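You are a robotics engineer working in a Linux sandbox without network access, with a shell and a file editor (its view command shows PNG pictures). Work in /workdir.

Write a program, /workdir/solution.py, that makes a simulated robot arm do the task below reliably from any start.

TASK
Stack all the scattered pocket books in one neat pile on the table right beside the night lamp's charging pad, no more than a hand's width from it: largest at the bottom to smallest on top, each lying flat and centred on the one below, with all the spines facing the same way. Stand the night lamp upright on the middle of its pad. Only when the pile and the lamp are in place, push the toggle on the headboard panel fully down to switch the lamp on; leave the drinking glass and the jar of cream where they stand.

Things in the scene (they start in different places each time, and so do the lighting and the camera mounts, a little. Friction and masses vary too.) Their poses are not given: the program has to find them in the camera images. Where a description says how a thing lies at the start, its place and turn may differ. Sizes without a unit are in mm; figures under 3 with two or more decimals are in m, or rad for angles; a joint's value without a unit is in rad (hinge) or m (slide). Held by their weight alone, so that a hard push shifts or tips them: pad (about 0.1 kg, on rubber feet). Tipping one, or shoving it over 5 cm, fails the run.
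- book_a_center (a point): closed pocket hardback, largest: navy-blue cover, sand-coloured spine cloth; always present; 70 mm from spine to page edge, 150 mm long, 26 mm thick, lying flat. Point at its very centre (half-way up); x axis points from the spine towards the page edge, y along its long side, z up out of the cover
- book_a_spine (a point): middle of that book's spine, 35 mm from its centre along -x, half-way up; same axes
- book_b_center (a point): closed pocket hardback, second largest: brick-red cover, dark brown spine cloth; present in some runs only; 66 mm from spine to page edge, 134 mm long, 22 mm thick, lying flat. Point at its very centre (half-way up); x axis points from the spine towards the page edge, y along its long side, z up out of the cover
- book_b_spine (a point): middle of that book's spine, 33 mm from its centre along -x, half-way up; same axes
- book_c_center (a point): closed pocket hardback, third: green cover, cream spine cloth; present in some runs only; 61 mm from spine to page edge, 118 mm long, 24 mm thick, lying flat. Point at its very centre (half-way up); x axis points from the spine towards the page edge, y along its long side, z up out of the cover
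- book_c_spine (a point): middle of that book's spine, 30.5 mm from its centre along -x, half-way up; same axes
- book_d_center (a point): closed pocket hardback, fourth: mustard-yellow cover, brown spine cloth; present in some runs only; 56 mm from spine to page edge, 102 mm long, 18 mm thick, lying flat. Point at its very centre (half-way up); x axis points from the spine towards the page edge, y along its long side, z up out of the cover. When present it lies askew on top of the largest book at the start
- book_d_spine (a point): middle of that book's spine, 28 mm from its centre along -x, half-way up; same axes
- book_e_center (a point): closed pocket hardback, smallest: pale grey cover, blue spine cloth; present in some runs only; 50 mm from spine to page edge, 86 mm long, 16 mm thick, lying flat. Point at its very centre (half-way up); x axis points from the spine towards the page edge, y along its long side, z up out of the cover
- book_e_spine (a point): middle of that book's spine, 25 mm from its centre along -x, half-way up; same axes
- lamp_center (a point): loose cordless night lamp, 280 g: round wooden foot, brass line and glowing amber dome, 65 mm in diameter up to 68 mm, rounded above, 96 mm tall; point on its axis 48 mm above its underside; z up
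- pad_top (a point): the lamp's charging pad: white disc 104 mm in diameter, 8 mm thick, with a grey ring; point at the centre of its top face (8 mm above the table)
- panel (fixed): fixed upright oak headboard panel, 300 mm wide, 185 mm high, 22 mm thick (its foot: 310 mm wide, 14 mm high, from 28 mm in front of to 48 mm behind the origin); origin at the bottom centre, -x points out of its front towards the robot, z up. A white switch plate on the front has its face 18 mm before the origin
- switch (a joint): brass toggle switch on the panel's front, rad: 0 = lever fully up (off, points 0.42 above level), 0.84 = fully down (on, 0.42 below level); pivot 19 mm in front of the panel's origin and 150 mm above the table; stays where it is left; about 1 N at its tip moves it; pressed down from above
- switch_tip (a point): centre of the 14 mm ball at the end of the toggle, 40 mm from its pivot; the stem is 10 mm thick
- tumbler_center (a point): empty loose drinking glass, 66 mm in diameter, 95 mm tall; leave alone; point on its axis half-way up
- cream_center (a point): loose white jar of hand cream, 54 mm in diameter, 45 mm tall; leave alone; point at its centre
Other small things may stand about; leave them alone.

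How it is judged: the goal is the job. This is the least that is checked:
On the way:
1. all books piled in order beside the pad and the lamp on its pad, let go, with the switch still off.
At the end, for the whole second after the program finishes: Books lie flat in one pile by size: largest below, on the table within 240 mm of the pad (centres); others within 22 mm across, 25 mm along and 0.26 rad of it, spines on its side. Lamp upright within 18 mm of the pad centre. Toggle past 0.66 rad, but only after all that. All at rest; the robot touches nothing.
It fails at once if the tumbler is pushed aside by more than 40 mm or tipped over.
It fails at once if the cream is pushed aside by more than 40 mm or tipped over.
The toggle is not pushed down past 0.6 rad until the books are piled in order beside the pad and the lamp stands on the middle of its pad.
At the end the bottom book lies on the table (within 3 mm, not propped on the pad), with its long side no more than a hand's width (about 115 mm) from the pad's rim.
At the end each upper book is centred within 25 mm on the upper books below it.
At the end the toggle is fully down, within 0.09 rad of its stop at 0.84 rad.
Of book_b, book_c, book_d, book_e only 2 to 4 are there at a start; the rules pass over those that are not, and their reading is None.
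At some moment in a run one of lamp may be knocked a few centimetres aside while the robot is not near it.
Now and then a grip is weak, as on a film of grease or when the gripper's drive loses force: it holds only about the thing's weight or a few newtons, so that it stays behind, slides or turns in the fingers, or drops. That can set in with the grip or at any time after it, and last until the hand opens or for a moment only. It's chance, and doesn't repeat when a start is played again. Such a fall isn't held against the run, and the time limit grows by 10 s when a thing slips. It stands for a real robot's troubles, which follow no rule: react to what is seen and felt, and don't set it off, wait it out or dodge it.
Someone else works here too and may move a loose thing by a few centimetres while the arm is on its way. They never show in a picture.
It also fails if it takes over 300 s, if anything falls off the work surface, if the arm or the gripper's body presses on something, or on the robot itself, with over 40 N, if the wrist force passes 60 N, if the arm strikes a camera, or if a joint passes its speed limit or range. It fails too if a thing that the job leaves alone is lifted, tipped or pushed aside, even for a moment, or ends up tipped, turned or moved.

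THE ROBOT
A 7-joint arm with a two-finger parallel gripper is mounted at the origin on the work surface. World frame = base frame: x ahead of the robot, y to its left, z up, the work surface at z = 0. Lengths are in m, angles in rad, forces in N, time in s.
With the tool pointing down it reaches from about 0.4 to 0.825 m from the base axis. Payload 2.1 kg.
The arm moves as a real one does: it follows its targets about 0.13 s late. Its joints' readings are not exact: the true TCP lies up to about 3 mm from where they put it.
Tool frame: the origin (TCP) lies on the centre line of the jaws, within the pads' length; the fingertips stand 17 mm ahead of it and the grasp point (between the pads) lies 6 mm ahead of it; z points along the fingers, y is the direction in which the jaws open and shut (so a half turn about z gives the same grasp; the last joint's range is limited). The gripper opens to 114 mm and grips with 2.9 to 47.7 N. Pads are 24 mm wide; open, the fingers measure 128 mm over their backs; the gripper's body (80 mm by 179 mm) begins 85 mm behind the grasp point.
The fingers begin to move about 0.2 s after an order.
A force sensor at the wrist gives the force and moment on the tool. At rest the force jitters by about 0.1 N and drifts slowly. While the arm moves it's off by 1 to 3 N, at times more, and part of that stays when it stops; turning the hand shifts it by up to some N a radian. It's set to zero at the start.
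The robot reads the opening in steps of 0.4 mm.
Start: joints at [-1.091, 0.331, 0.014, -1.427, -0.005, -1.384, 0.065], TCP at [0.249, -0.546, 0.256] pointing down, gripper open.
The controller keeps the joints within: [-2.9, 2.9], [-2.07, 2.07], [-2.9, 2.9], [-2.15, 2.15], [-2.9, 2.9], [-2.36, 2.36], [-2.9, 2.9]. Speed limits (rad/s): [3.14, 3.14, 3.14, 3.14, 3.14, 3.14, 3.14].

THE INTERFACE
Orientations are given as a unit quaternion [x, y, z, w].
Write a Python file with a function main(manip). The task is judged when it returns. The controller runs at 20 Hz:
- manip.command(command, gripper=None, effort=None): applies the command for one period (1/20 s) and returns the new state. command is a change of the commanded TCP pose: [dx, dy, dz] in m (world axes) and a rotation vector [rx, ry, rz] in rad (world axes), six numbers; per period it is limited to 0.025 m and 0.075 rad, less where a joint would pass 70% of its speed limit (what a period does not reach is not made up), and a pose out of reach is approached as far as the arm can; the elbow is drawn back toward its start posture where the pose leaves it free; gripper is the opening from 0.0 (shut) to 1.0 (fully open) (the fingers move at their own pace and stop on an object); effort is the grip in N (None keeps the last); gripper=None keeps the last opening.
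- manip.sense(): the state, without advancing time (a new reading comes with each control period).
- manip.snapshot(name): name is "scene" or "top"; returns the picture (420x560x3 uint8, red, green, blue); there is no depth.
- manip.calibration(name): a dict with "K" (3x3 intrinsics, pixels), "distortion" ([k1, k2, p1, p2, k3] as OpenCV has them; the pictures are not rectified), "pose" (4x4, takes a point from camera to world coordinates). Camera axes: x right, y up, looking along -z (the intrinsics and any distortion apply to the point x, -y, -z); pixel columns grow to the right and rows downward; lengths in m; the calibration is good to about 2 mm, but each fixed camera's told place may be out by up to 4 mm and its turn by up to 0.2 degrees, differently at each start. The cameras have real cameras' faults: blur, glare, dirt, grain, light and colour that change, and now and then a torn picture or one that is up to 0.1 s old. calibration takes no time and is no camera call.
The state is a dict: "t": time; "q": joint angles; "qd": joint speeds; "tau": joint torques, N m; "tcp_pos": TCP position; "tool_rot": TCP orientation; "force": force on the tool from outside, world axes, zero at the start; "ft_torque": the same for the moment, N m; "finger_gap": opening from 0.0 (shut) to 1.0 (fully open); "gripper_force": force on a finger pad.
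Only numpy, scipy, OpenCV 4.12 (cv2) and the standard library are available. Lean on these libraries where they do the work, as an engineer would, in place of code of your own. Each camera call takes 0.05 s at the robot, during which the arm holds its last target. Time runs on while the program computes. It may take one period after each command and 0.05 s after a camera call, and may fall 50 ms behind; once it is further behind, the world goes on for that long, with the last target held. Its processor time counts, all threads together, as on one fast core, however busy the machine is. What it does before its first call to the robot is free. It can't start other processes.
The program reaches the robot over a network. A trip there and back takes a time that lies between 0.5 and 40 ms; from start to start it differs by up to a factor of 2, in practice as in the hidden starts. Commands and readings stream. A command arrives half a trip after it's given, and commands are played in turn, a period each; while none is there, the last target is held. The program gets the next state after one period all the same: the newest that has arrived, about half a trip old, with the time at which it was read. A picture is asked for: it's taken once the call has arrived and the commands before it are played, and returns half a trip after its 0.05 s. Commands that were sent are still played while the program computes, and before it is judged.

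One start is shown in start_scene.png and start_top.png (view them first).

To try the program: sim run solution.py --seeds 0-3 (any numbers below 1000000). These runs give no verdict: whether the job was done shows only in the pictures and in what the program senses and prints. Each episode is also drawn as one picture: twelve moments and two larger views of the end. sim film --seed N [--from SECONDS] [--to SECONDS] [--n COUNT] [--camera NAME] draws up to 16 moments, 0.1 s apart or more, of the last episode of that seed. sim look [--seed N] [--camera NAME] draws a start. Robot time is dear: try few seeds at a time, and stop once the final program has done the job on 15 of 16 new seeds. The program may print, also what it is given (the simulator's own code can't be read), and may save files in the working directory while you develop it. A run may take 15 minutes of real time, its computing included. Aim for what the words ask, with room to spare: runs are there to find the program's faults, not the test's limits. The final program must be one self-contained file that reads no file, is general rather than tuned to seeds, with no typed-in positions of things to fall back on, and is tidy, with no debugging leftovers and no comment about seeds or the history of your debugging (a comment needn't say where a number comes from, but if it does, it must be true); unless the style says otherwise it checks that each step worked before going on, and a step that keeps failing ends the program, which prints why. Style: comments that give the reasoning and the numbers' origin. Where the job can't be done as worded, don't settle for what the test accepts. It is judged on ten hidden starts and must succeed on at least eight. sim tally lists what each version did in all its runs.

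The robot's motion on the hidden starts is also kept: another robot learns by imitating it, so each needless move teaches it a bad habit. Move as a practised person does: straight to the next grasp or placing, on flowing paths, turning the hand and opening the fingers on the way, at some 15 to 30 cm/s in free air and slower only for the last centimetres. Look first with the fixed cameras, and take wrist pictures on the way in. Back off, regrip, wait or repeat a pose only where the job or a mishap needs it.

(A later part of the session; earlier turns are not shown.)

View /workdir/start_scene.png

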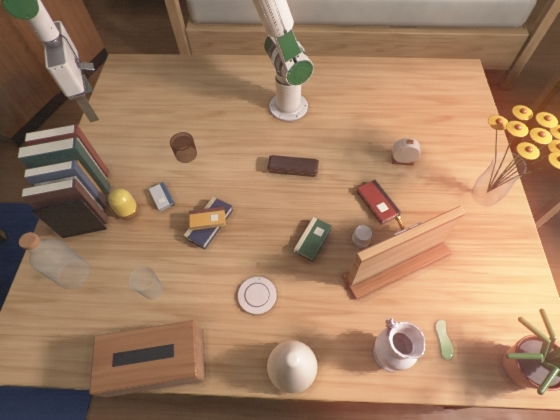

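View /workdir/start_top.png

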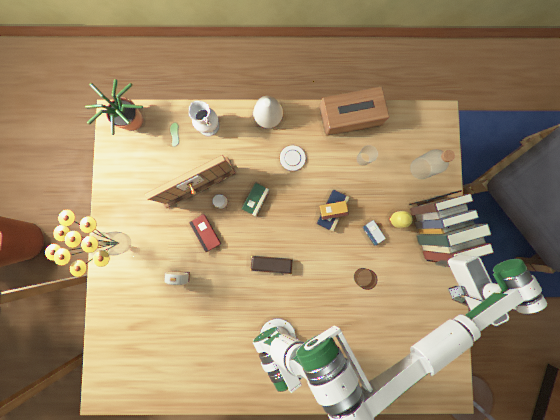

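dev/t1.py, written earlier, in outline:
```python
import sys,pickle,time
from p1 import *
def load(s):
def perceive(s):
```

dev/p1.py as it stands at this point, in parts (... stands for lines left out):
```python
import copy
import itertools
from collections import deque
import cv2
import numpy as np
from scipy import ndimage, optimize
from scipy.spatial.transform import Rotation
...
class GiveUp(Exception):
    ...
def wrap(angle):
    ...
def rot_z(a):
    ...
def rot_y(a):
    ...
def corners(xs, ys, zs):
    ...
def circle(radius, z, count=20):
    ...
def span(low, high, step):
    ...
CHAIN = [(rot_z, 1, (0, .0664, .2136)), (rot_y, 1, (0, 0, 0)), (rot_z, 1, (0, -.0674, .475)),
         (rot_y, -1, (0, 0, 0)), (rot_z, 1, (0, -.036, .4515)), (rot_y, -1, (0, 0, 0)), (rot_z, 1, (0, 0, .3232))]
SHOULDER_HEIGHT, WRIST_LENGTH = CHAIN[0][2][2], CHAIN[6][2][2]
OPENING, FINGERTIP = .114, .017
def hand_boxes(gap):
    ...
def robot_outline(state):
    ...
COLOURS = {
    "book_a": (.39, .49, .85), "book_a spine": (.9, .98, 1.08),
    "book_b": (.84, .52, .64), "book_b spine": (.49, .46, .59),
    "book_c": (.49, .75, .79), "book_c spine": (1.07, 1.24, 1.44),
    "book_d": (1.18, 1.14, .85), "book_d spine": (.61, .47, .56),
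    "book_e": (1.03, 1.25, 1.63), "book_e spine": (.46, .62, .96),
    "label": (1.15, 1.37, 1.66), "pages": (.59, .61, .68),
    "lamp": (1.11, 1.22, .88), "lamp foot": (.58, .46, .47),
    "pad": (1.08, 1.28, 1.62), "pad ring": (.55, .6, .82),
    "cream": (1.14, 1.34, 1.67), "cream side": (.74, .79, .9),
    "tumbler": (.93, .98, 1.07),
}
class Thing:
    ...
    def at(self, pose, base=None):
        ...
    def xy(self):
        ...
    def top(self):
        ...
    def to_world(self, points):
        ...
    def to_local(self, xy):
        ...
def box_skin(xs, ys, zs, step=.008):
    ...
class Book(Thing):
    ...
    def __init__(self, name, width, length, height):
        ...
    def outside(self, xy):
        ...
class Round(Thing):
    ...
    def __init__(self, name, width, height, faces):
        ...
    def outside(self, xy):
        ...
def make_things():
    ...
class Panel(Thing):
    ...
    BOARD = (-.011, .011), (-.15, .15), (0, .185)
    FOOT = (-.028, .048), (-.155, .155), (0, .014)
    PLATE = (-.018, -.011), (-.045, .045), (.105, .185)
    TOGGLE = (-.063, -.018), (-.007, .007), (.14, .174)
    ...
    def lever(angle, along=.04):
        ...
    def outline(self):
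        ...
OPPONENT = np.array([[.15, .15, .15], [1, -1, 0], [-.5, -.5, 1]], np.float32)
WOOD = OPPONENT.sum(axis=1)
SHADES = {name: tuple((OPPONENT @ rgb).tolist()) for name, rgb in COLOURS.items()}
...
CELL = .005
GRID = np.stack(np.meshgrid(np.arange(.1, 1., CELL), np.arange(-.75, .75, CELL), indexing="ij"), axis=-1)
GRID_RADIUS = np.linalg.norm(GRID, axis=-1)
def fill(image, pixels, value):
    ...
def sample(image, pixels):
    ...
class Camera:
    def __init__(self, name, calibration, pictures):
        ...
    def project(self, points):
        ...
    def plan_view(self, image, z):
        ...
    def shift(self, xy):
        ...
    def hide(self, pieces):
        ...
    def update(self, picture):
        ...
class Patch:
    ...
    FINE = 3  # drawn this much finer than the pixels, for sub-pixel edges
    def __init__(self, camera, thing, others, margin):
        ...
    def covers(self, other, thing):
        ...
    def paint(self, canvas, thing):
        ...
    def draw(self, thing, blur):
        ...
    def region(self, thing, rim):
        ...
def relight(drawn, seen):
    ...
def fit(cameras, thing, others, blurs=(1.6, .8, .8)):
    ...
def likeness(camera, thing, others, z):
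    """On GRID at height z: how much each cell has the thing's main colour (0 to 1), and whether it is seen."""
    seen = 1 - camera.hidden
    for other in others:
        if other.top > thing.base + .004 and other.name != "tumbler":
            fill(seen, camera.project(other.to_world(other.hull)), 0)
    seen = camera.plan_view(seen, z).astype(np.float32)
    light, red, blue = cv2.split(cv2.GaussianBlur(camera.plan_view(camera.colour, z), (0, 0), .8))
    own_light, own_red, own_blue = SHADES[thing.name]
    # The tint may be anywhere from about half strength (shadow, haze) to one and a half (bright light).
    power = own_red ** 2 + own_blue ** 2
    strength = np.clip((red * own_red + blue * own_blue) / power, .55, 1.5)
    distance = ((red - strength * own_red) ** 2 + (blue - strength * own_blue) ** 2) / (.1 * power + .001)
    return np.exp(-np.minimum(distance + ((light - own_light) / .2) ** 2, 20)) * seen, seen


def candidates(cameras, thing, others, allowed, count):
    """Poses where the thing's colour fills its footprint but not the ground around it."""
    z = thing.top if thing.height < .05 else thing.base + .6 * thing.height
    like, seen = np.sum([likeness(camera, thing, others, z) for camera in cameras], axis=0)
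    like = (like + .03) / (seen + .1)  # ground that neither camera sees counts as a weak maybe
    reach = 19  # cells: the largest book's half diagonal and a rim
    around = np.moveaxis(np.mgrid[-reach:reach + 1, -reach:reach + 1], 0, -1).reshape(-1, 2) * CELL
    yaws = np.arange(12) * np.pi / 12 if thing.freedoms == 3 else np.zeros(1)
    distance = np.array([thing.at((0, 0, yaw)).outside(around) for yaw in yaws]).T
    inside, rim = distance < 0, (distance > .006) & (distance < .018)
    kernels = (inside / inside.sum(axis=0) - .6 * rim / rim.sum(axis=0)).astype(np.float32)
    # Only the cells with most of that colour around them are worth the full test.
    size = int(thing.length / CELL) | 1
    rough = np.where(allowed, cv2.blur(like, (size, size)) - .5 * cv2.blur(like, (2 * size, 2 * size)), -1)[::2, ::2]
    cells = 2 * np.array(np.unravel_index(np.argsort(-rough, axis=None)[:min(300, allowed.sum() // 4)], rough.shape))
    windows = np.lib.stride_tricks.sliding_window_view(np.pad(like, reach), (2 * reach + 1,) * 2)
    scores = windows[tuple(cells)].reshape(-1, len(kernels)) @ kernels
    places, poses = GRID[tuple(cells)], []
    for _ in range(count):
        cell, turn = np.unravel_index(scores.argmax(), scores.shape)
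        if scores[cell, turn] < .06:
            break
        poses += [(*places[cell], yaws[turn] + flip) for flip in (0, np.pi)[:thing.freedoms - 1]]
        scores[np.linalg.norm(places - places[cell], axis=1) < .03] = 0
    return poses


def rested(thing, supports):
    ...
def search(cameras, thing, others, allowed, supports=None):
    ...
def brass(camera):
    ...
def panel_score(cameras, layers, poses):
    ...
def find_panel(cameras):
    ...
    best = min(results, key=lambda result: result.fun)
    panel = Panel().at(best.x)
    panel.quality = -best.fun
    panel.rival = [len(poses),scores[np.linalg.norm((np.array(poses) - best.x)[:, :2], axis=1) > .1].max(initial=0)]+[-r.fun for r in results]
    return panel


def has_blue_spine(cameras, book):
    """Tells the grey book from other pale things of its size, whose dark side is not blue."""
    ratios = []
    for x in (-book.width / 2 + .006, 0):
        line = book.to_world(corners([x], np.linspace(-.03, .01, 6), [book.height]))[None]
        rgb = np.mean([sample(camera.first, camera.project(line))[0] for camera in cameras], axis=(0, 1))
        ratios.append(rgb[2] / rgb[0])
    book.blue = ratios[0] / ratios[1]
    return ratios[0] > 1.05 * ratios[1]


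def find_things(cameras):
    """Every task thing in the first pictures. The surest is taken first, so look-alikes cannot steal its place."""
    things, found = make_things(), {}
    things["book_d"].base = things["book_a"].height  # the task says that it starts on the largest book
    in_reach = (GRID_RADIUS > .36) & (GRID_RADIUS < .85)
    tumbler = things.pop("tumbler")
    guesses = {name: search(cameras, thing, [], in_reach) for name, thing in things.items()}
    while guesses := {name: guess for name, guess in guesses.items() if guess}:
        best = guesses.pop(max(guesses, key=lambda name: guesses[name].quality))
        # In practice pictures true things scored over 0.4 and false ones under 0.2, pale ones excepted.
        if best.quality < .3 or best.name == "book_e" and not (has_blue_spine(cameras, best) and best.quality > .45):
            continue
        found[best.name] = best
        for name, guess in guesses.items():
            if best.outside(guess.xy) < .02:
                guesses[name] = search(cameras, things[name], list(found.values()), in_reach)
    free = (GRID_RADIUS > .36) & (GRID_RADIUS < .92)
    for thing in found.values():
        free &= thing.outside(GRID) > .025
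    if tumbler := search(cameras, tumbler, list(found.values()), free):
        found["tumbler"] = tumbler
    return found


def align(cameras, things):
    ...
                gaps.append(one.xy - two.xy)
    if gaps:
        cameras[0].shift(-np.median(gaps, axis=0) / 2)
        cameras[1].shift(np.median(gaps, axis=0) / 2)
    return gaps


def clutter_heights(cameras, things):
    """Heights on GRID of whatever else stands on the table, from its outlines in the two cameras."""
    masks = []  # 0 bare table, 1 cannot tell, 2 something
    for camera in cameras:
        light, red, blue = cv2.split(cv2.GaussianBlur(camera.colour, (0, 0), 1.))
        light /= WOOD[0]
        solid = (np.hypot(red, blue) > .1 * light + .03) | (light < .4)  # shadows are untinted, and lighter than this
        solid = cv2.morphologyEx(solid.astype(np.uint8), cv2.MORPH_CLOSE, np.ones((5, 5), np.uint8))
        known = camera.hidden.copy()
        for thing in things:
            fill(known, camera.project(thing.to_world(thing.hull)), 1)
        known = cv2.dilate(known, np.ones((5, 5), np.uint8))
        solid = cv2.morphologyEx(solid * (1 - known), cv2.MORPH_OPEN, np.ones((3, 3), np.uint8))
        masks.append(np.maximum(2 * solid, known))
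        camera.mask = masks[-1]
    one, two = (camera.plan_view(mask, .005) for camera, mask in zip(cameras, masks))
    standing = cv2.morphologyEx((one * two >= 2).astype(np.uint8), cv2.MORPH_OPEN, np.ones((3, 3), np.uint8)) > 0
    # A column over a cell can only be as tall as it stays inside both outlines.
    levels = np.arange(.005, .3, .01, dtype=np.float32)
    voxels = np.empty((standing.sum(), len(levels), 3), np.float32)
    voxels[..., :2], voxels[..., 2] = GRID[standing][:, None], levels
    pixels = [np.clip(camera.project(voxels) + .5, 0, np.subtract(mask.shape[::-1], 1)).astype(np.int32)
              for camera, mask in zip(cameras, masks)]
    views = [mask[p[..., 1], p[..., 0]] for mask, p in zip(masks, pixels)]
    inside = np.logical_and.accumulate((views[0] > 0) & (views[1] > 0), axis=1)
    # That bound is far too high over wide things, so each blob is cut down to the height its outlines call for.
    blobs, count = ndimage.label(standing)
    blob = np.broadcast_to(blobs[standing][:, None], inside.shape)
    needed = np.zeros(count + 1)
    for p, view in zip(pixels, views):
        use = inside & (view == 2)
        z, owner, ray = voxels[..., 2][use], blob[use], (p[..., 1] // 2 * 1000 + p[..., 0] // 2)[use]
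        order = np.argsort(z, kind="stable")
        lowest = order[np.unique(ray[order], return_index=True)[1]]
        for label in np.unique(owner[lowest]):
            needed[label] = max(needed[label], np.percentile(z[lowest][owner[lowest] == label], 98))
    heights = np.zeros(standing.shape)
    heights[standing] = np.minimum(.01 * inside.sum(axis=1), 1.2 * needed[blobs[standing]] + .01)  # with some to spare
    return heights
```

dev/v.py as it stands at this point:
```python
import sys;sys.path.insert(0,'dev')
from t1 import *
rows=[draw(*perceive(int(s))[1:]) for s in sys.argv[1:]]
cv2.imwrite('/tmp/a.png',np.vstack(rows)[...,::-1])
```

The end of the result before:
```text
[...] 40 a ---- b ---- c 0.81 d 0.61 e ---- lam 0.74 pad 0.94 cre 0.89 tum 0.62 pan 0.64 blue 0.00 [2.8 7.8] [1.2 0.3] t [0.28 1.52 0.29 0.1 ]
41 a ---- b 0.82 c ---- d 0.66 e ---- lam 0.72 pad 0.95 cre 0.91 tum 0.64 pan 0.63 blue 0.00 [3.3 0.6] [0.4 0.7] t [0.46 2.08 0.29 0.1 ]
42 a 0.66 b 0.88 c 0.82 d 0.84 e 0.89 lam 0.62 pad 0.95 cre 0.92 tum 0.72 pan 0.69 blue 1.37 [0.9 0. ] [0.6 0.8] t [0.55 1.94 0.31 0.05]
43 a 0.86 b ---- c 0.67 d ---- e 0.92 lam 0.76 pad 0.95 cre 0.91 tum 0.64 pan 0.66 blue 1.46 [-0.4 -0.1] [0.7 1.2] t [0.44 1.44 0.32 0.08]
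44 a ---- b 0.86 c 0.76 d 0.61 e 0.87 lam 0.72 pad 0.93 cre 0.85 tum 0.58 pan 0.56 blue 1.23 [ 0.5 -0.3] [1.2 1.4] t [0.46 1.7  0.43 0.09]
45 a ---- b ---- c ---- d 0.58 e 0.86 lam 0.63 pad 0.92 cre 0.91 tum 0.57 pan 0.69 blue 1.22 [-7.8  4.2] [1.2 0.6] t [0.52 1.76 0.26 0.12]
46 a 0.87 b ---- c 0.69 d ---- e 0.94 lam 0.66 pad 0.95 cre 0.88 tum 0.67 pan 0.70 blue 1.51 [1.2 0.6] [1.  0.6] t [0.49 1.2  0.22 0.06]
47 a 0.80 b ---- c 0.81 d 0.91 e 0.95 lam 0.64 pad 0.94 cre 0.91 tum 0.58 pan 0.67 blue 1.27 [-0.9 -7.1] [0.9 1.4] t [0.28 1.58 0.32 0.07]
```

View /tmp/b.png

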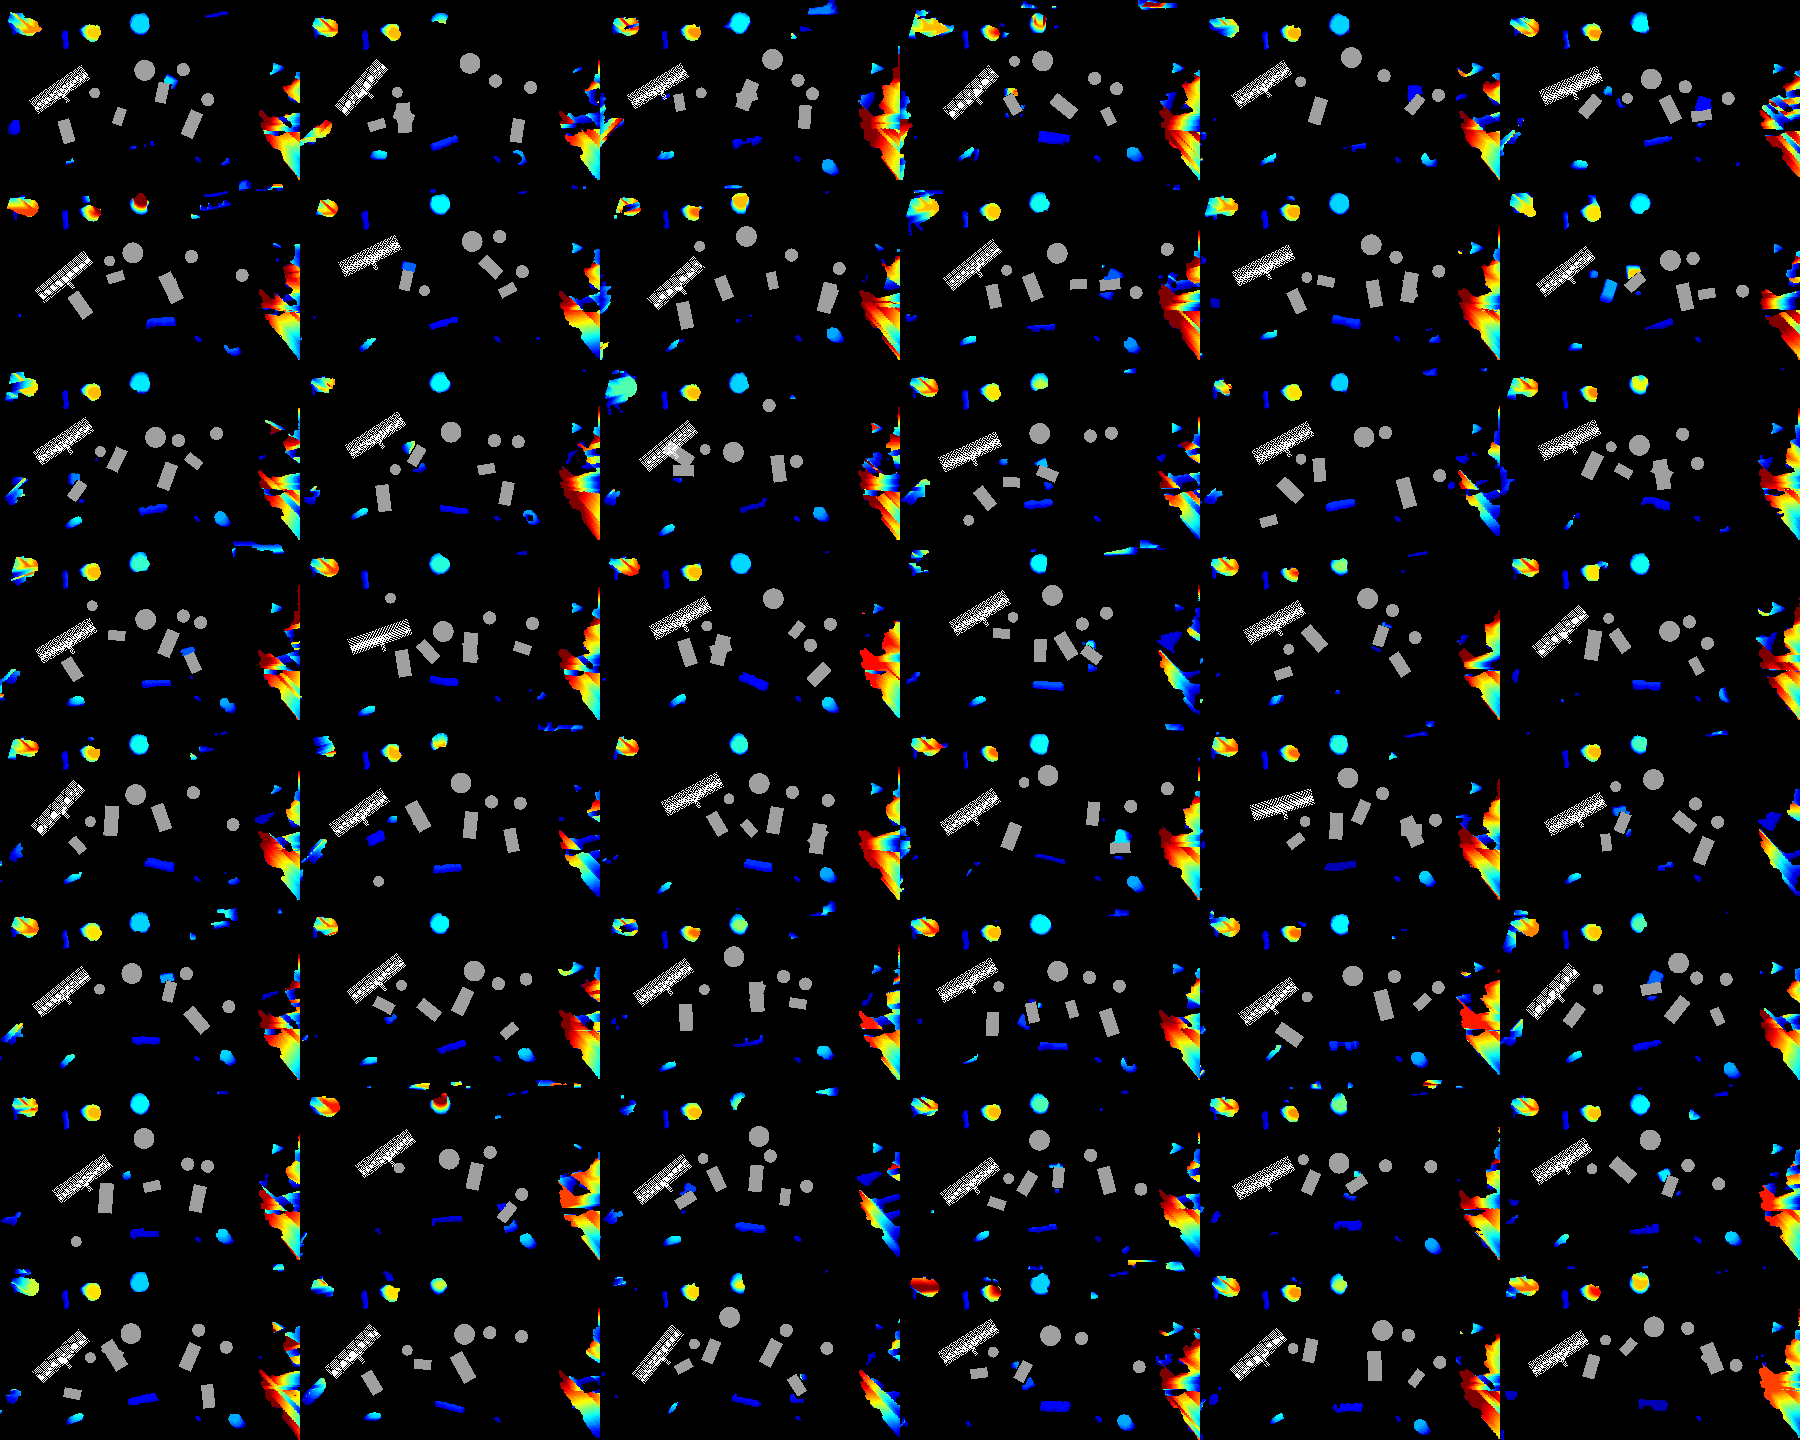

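```bash
cd /workdir; python3 - <<'E'
s=open('dev/p1.py').read()
s=s.replace("[:min(300, allowed.sum() // 4)]","[:min(1200, allowed.sum() // 4)]")
s=s.replace("""    own_light, own_red, own_blue = SHADES""","""    if thing.name == "tumbler":  # glass only makes the wood a little greyer than it is beside it
        grey = blue - red
        grey -= cv2.medianBlur(np.clip(128 + 400 * grey, 0, 255).astype(np.uint8), 31) / np.float32(400) - .32
        return np.clip(grey / .1, 0, 1) * (grey < .35) * (light > .3) * seen, seen
    own_light, own_red, own_blue = SHADES""")
s=s.replace("from about half strength (shadow, haze) to one and a half (bright light)","from under half strength (shadow, haze) to one and a half (bright light)").replace("power, .55, 1.5)","power, .4, 1.5)").replace("(light - own_light) / .2)","(light / own_light - 1) / .55)")
s=s.replace('''    things["book_d"].base = things["book_a"].height  # the task says that it starts on the largest book
    in_reach = (GRID_RADIUS > .36) & (GRID_RADIUS < .85)
    tumbler = things.pop("tumbler")
    guesses = {name: search(cameras, thing, [], in_reach) for name, thing in things.items()}
''','''    in_reach = (GRID_RADIUS > .36) & (GRID_RADIUS < .85)
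    tumbler, upper = things.pop("tumbler"), things.pop("book_d")
    upper.base = things["book_a"].height  # the task says that it starts on the largest book, which it partly hides
    if (upper := search(cameras, upper, [], in_reach)) and upper.quality > PRESENT:
        found["book_d"] = upper
    guesses = {name: search(cameras, thing, list(found.values()), in_reach) for name, thing in things.items()}
''')
s=s.replace('''        # In practice pictures true things scored over 0.4 and false ones under 0.2, pale ones excepted.
        if best.quality < .3 or best.name == "book_e" and not (has_blue_spine(cameras, best) and best.quality > .45):
''','''        if best.quality < PRESENT or best.name == "book_e" and not is_grey_book(cameras, best):
''')
s=s.replace("def has_blue_spine","PRESENT = .3  # in practice pictures true things fitted better than 0.4, false ones (pale ones apart) worse than 0.2\n\n\ndef is_grey_book").replace("    return ratios[0] > 1.05 * ratios[1]","    # In practice pictures the book fitted better than 0.7 and a white clock at most 0.55.\n    return book.quality > (.5 if ratios[0] > 1.15 * ratios[1] else .66)")
s=s.replace('''        solid = cv2.morphologyEx(solid.astype(np.uint8), cv2.MORPH_CLOSE''','''        doubtful = (np.hypot(red, blue) > .06 * light + .02) | (light < .72)
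        solid = cv2.morphologyEx(solid.astype(np.uint8), cv2.MORPH_CLOSE''').replace("masks.append(np.maximum(2 * solid, known))","masks.append(np.maximum(2 * solid, known | cv2.morphologyEx(doubtful.astype(np.uint8), cv2.MORPH_CLOSE, np.ones((5, 5), np.uint8))))")
s=s.replace("cv2.GaussianBlur(camera.colour, (0, 0), 1.))\n        light /=","cv2.GaussianBlur(cv2.transform(camera.first / bare_wood(camera), OPPONENT), (0, 0), 1.))\n        light /=")
s=s.replace("def clutter_heights",'''def bare_wood(camera):
    """The table's colour everywhere, carried smoothly under things too large for the median in Camera."""
    small = cv2.resize(camera.first, None, fx=.125, fy=.125, interpolation=cv2.INTER_AREA)
    table = np.zeros(small.shape[:2], np.float32)
    fill(table, camera.project(corners((.1, .85), (-.5, .5), [0])) / 8, 1)
    bare = table > 0
    for blur in (12, 7, 5):
        weight = bare.astype(np.float32) + 1e-4 * table
        wood = cv2.GaussianBlur(small * weight[..., None], (0, 0), blur)
        wood = (wood + 1e-6) / (cv2.GaussianBlur(weight, (0, 0), blur)[..., None] + 1e-8)
        light, red, blue = cv2.split(cv2.transform(small / wood, OPPONENT))
        bare = (np.hypot(red, blue) < .07) & (light > .85 * WOOD[0])
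    return cv2.resize(wood, camera.first.shape[1::-1])


def clutter_heights''')
open('dev/p1.py','w').write(s)
E
export OMP_NUM_THREADS=1; python3 dev/t1.py 0 48 | cut -c1-98
cat > dev/v.py <<'E'
import sys;sys.path.insert(0,'dev')
from t1 import *
rows=[]
for s in sys.argv[1:]:
    d,cams,p,f=perceive(int(s))
    rows.append(np.hstack([np.hstack([c.first,c.mask[...,None].repeat(3,2)*120])[70:350] for c in cams]))
cv2.imwrite('/tmp/a.png',np.vstack(rows)[...,::-1].clip(0,255).astype(np.uint8))
E
python3 dev/v.py 21 29 38 3 9 >/dev/null
```

View /tmp/b.png

View /tmp/a.png

```text
 0 a 0.74 b 0.82 c 0.70 d 0.89 e 0.93 lam 0.64 pad 0.93 cre 0.91 tum 0.18 pan 0.67 blue 1.33 [-9.5
 1 a 0.76 b ---- c 0.87 d 0.87 e 0.90 lam 0.66 pad 0.94 cre 0.83 tum 0.69 pan 0.65 blue 1.43 [ 6.3
 2 a 0.80 b ---- c 0.83 d 0.87 e 0.79 lam 0.62 pad 0.93 cre 0.91 tum 0.54 pan 0.74 blue 1.25 [-4.1
 3 a 0.58 b 0.83 c ---- d 0.78 e 0.93 lam 0.66 pad 0.93 cre 0.89 tum 0.67 pan 0.71 blue 1.34 [0.7 
 4 a 0.85 b 0.84 c ---- d 0.85 e ---- lam 0.58 pad 0.95 cre 0.88 tum 0.61 pan 0.66 blue 0.00 [-4.8
 5 a 0.83 b 0.90 c 0.78 d 0.89 e 0.88 lam 0.72 pad 0.94 cre 0.77 tum 0.62 pan 0.66 blue 1.43 [ 0.1
 6 a 0.79 b 0.70 c ---- d 0.90 e 0.91 lam 0.64 pad 0.92 cre 0.91 tum 0.59 pan 0.71 blue 1.36 [3.8 
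 7 a 0.69 b ---- c 0.85 d 0.85 e 0.92 lam 0.62 pad 0.95 cre 0.91 tum 0.64 pan 0.73 blue 1.41 [-5.4
 8 a 0.69 b 0.81 c 0.72 d 0.87 e 0.93 lam 0.66 pad 0.92 cre 0.89 tum 0.19 pan 0.66 blue 1.37 [5.2 
 9 a 0.75 b 0.83 c 0.74 d 0.87 e 0.91 lam 0.59 pad 0.95 cre 0.86 tum 0.11 pan 0.64 blue 1.25 [-6.6
10 a 0.77 b 0.88 c 0.75 d 0.91 e 0.90 lam 0.66 pad 0.95 cre 0.92 tum 0.66 pan 0.66 blue 1.50 [2.2 
11 a 0.77 b 0.85 c ---- d 0.77 e 0.93 lam 0.59 pad 0.94 cre 0.60 tum 0.61 pan 0.49 blue 1.34 [ 3. 
12 a 0.77 b 0.84 c 0.79 d 0.82 e 0.93 lam 0.65 pad 0.94 cre 0.79 tum 0.61 pan 0.64 blue 1.43 [ 4.3
13 a 0.71 b 0.84 c 0.88 d 0.84 e 0.94 lam 0.69 pad 0.94 cre 0.89 tum 0.64 pan 0.64 blue 1.28 [-5.4
14 a 0.33 b 0.87 c ---- d 0.58 e ---- lam 0.67 pad 0.94 cre 0.86 tum 0.13 pan 0.67 blue 0.00 [2.6 
15 a 0.78 b ---- c 0.76 d 0.90 e 0.91 lam 0.72 pad 0.92 cre 0.86 tum 0.63 pan 0.63 blue 1.42 [ 1.7
16 a 0.85 b 0.80 c 0.71 d ---- e ---- lam 0.67 pad 0.94 cre 0.91 tum 0.68 pan 0.57 blue 0.00 [9.4 
17 a 0.81 b 0.82 c ---- d 0.87 e 0.92 lam 0.65 pad 0.93 cre 0.89 tum 0.21 pan 0.63 blue 1.09 [ 8.4
18 a 0.63 b 0.87 c 0.82 d 0.84 e 0.87 lam 0.54 pad 0.93 cre 0.82 tum 0.55 pan 0.56 blue 1.37 [3.1 
19 a 0.79 b 0.78 c 0.72 d 0.89 e 0.95 lam 0.69 pad 0.93 cre 0.93 tum 0.65 pan 0.61 blue 1.32 [-8. 
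20 a 0.77 b 0.79 c 0.81 d 0.87 e 0.93 lam 0.66 pad 0.90 cre 0.87 tum 0.64 pan 0.69 blue 1.46 [3.  
21 a 0.81 b 0.86 c 0.84 d 0.89 e 0.88 lam 0.69 pad 0.94 cre 0.87 tum 0.57 pan 0.60 blue 1.39 [-5.1
22 a 0.69 b 0.82 c 0.86 d 0.91 e 0.92 lam 0.67 pad 0.93 cre 0.86 tum 0.49 pan 0.74 blue 1.20 [-2.9
23 a 0.79 b ---- c 0.71 d ---- e 0.93 lam 0.66 pad 0.94 cre 0.90 tum 0.66 pan 0.66 blue 1.48 [-1.1
24 a 0.84 b 0.87 c ---- d ---- e 0.94 lam 0.68 pad 0.94 cre 0.91 tum 0.62 pan 0.63 blue 1.16 [ 3.8
25 a 0.59 b 0.88 c 0.85 d 0.88 e ---- lam 0.71 pad 0.92 cre 0.88 tum 0.59 pan 0.65 blue 0.00 [ 2.9
26 a 0.81 b 0.89 c 0.74 d 0.90 e 0.92 lam 0.70 pad 0.93 cre 0.89 tum 0.66 pan 0.60 blue 1.46 [6.7 
27 a 0.79 b 0.81 c 0.80 d 0.82 e ---- lam 0.42 pad 0.91 cre 0.91 tum 0.12 pan 0.66 blue 0.00 [2.6 
28 a 0.86 b 0.85 c 0.84 d 0.90 e 0.94 lam 0.62 pad 0.89 cre 0.90 tum 0.60 pan 0.63 blue 1.34 [2.7 
29 a 0.63 b 0.84 c 0.79 d 0.87 e 0.87 lam 0.70 pad 0.92 cre 0.92 tum 0.55 pan 0.58 blue 1.32 [ 5.7
30 a 0.76 b 0.87 c ---- d 0.90 e ---- lam 0.70 pad 0.95 cre 0.77 tum 0.62 pan 0.62 blue 0.00 [6.5 
31 a 0.59 b 0.87 c 0.72 d 0.83 e 0.91 lam 0.67 pad 0.95 cre 0.83 tum 0.68 pan 0.64 blue 1.27 [-8.2
32 a 0.79 b 0.78 c ---- d 0.89 e 0.94 lam 0.70 pad 0.92 cre 0.89 tum 0.65 pan 0.59 blue 1.35 [-1.2
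33 a 0.80 b 0.83 c 0.76 d 0.88 e 0.94 lam 0.68 pad 0.95 cre 0.92 tum 0.59 pan 0.73 blue 1.47 [ 0.9
34 a 0.87 b 0.73 c ---- d ---- e 0.94 lam 0.69 pad 0.94 cre 0.92 tum 0.62 pan 0.70 blue 1.41 [-1.2
35 a 0.83 b 0.85 c 0.72 d 0.89 e 0.92 lam 0.69 pad 0.93 cre 0.88 tum 0.69 pan 0.60 blue 1.40 [ 1.5
36 a 0.76 b 0.88 c ---- d ---- e 0.94 lam 0.70 pad 0.94 cre 0.90 tum 0.65 pan 0.68 blue 1.30 [3.8 
37 a 0.79 b 0.89 c ---- d 0.86 e ---- lam 0.55 pad 0.95 cre 0.91 tum 0.55 pan 0.73 blue 0.00 [-3.2
38 a 0.80 b 0.85 c 0.72 d 0.89 e 0.92 lam 0.65 pad 0.91 cre 0.87 tum 0.13 pan 0.64 blue 1.23 [-4.9
39 a 0.66 b 0.89 c 0.82 d 0.89 e 0.93 lam 0.71 pad 0.92 cre 0.84 tum 0.53 pan 0.68 blue 1.30 [4.9 
40 a 0.76 b ---- c 0.81 d 0.91 e ---- lam 0.74 pad 0.94 cre 0.89 tum 0.62 pan 0.64 blue 0.00 [3.1 
41 a 0.83 b 0.82 c ---- d 0.91 e ---- lam 0.72 pad 0.95 cre 0.91 tum 0.65 pan 0.63 blue 0.00 [3.1 
42 a 0.66 b 0.88 c 0.82 d 0.84 e 0.89 lam 0.62 pad 0.95 cre 0.92 tum 0.72 pan 0.69 blue 1.37 [0.9 
43 a 0.86 b ---- c 0.67 d ---- e 0.92 lam 0.76 pad 0.95 cre 0.91 tum 0.64 pan 0.66 blue 1.46 [-0.4
44 a 0.75 b 0.86 c 0.75 d 0.89 e 0.87 lam 0.72 pad 0.93 cre 0.85 tum 0.58 pan 0.56 blue 1.23 [ 0.8
45 a 0.73 b ---- c ---- d 0.83 e 0.85 lam 0.63 pad 0.92 cre 0.91 tum 0.56 pan 0.69 blue 1.22 [-7.2
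46 a 0.87 b ---- c 0.69 d ---- e 0.94 lam 0.66 pad 0.95 cre 0.88 tum 0.67 pan 0.70 blue 1.51 [1.2 
47 a 0.80 b ---- c 0.81 d 0.90 e 0.94 lam 0.64 pad 0.94 cre 0.90 tum 0.58 pan 0.67 blue 1.27 [-0.9
```

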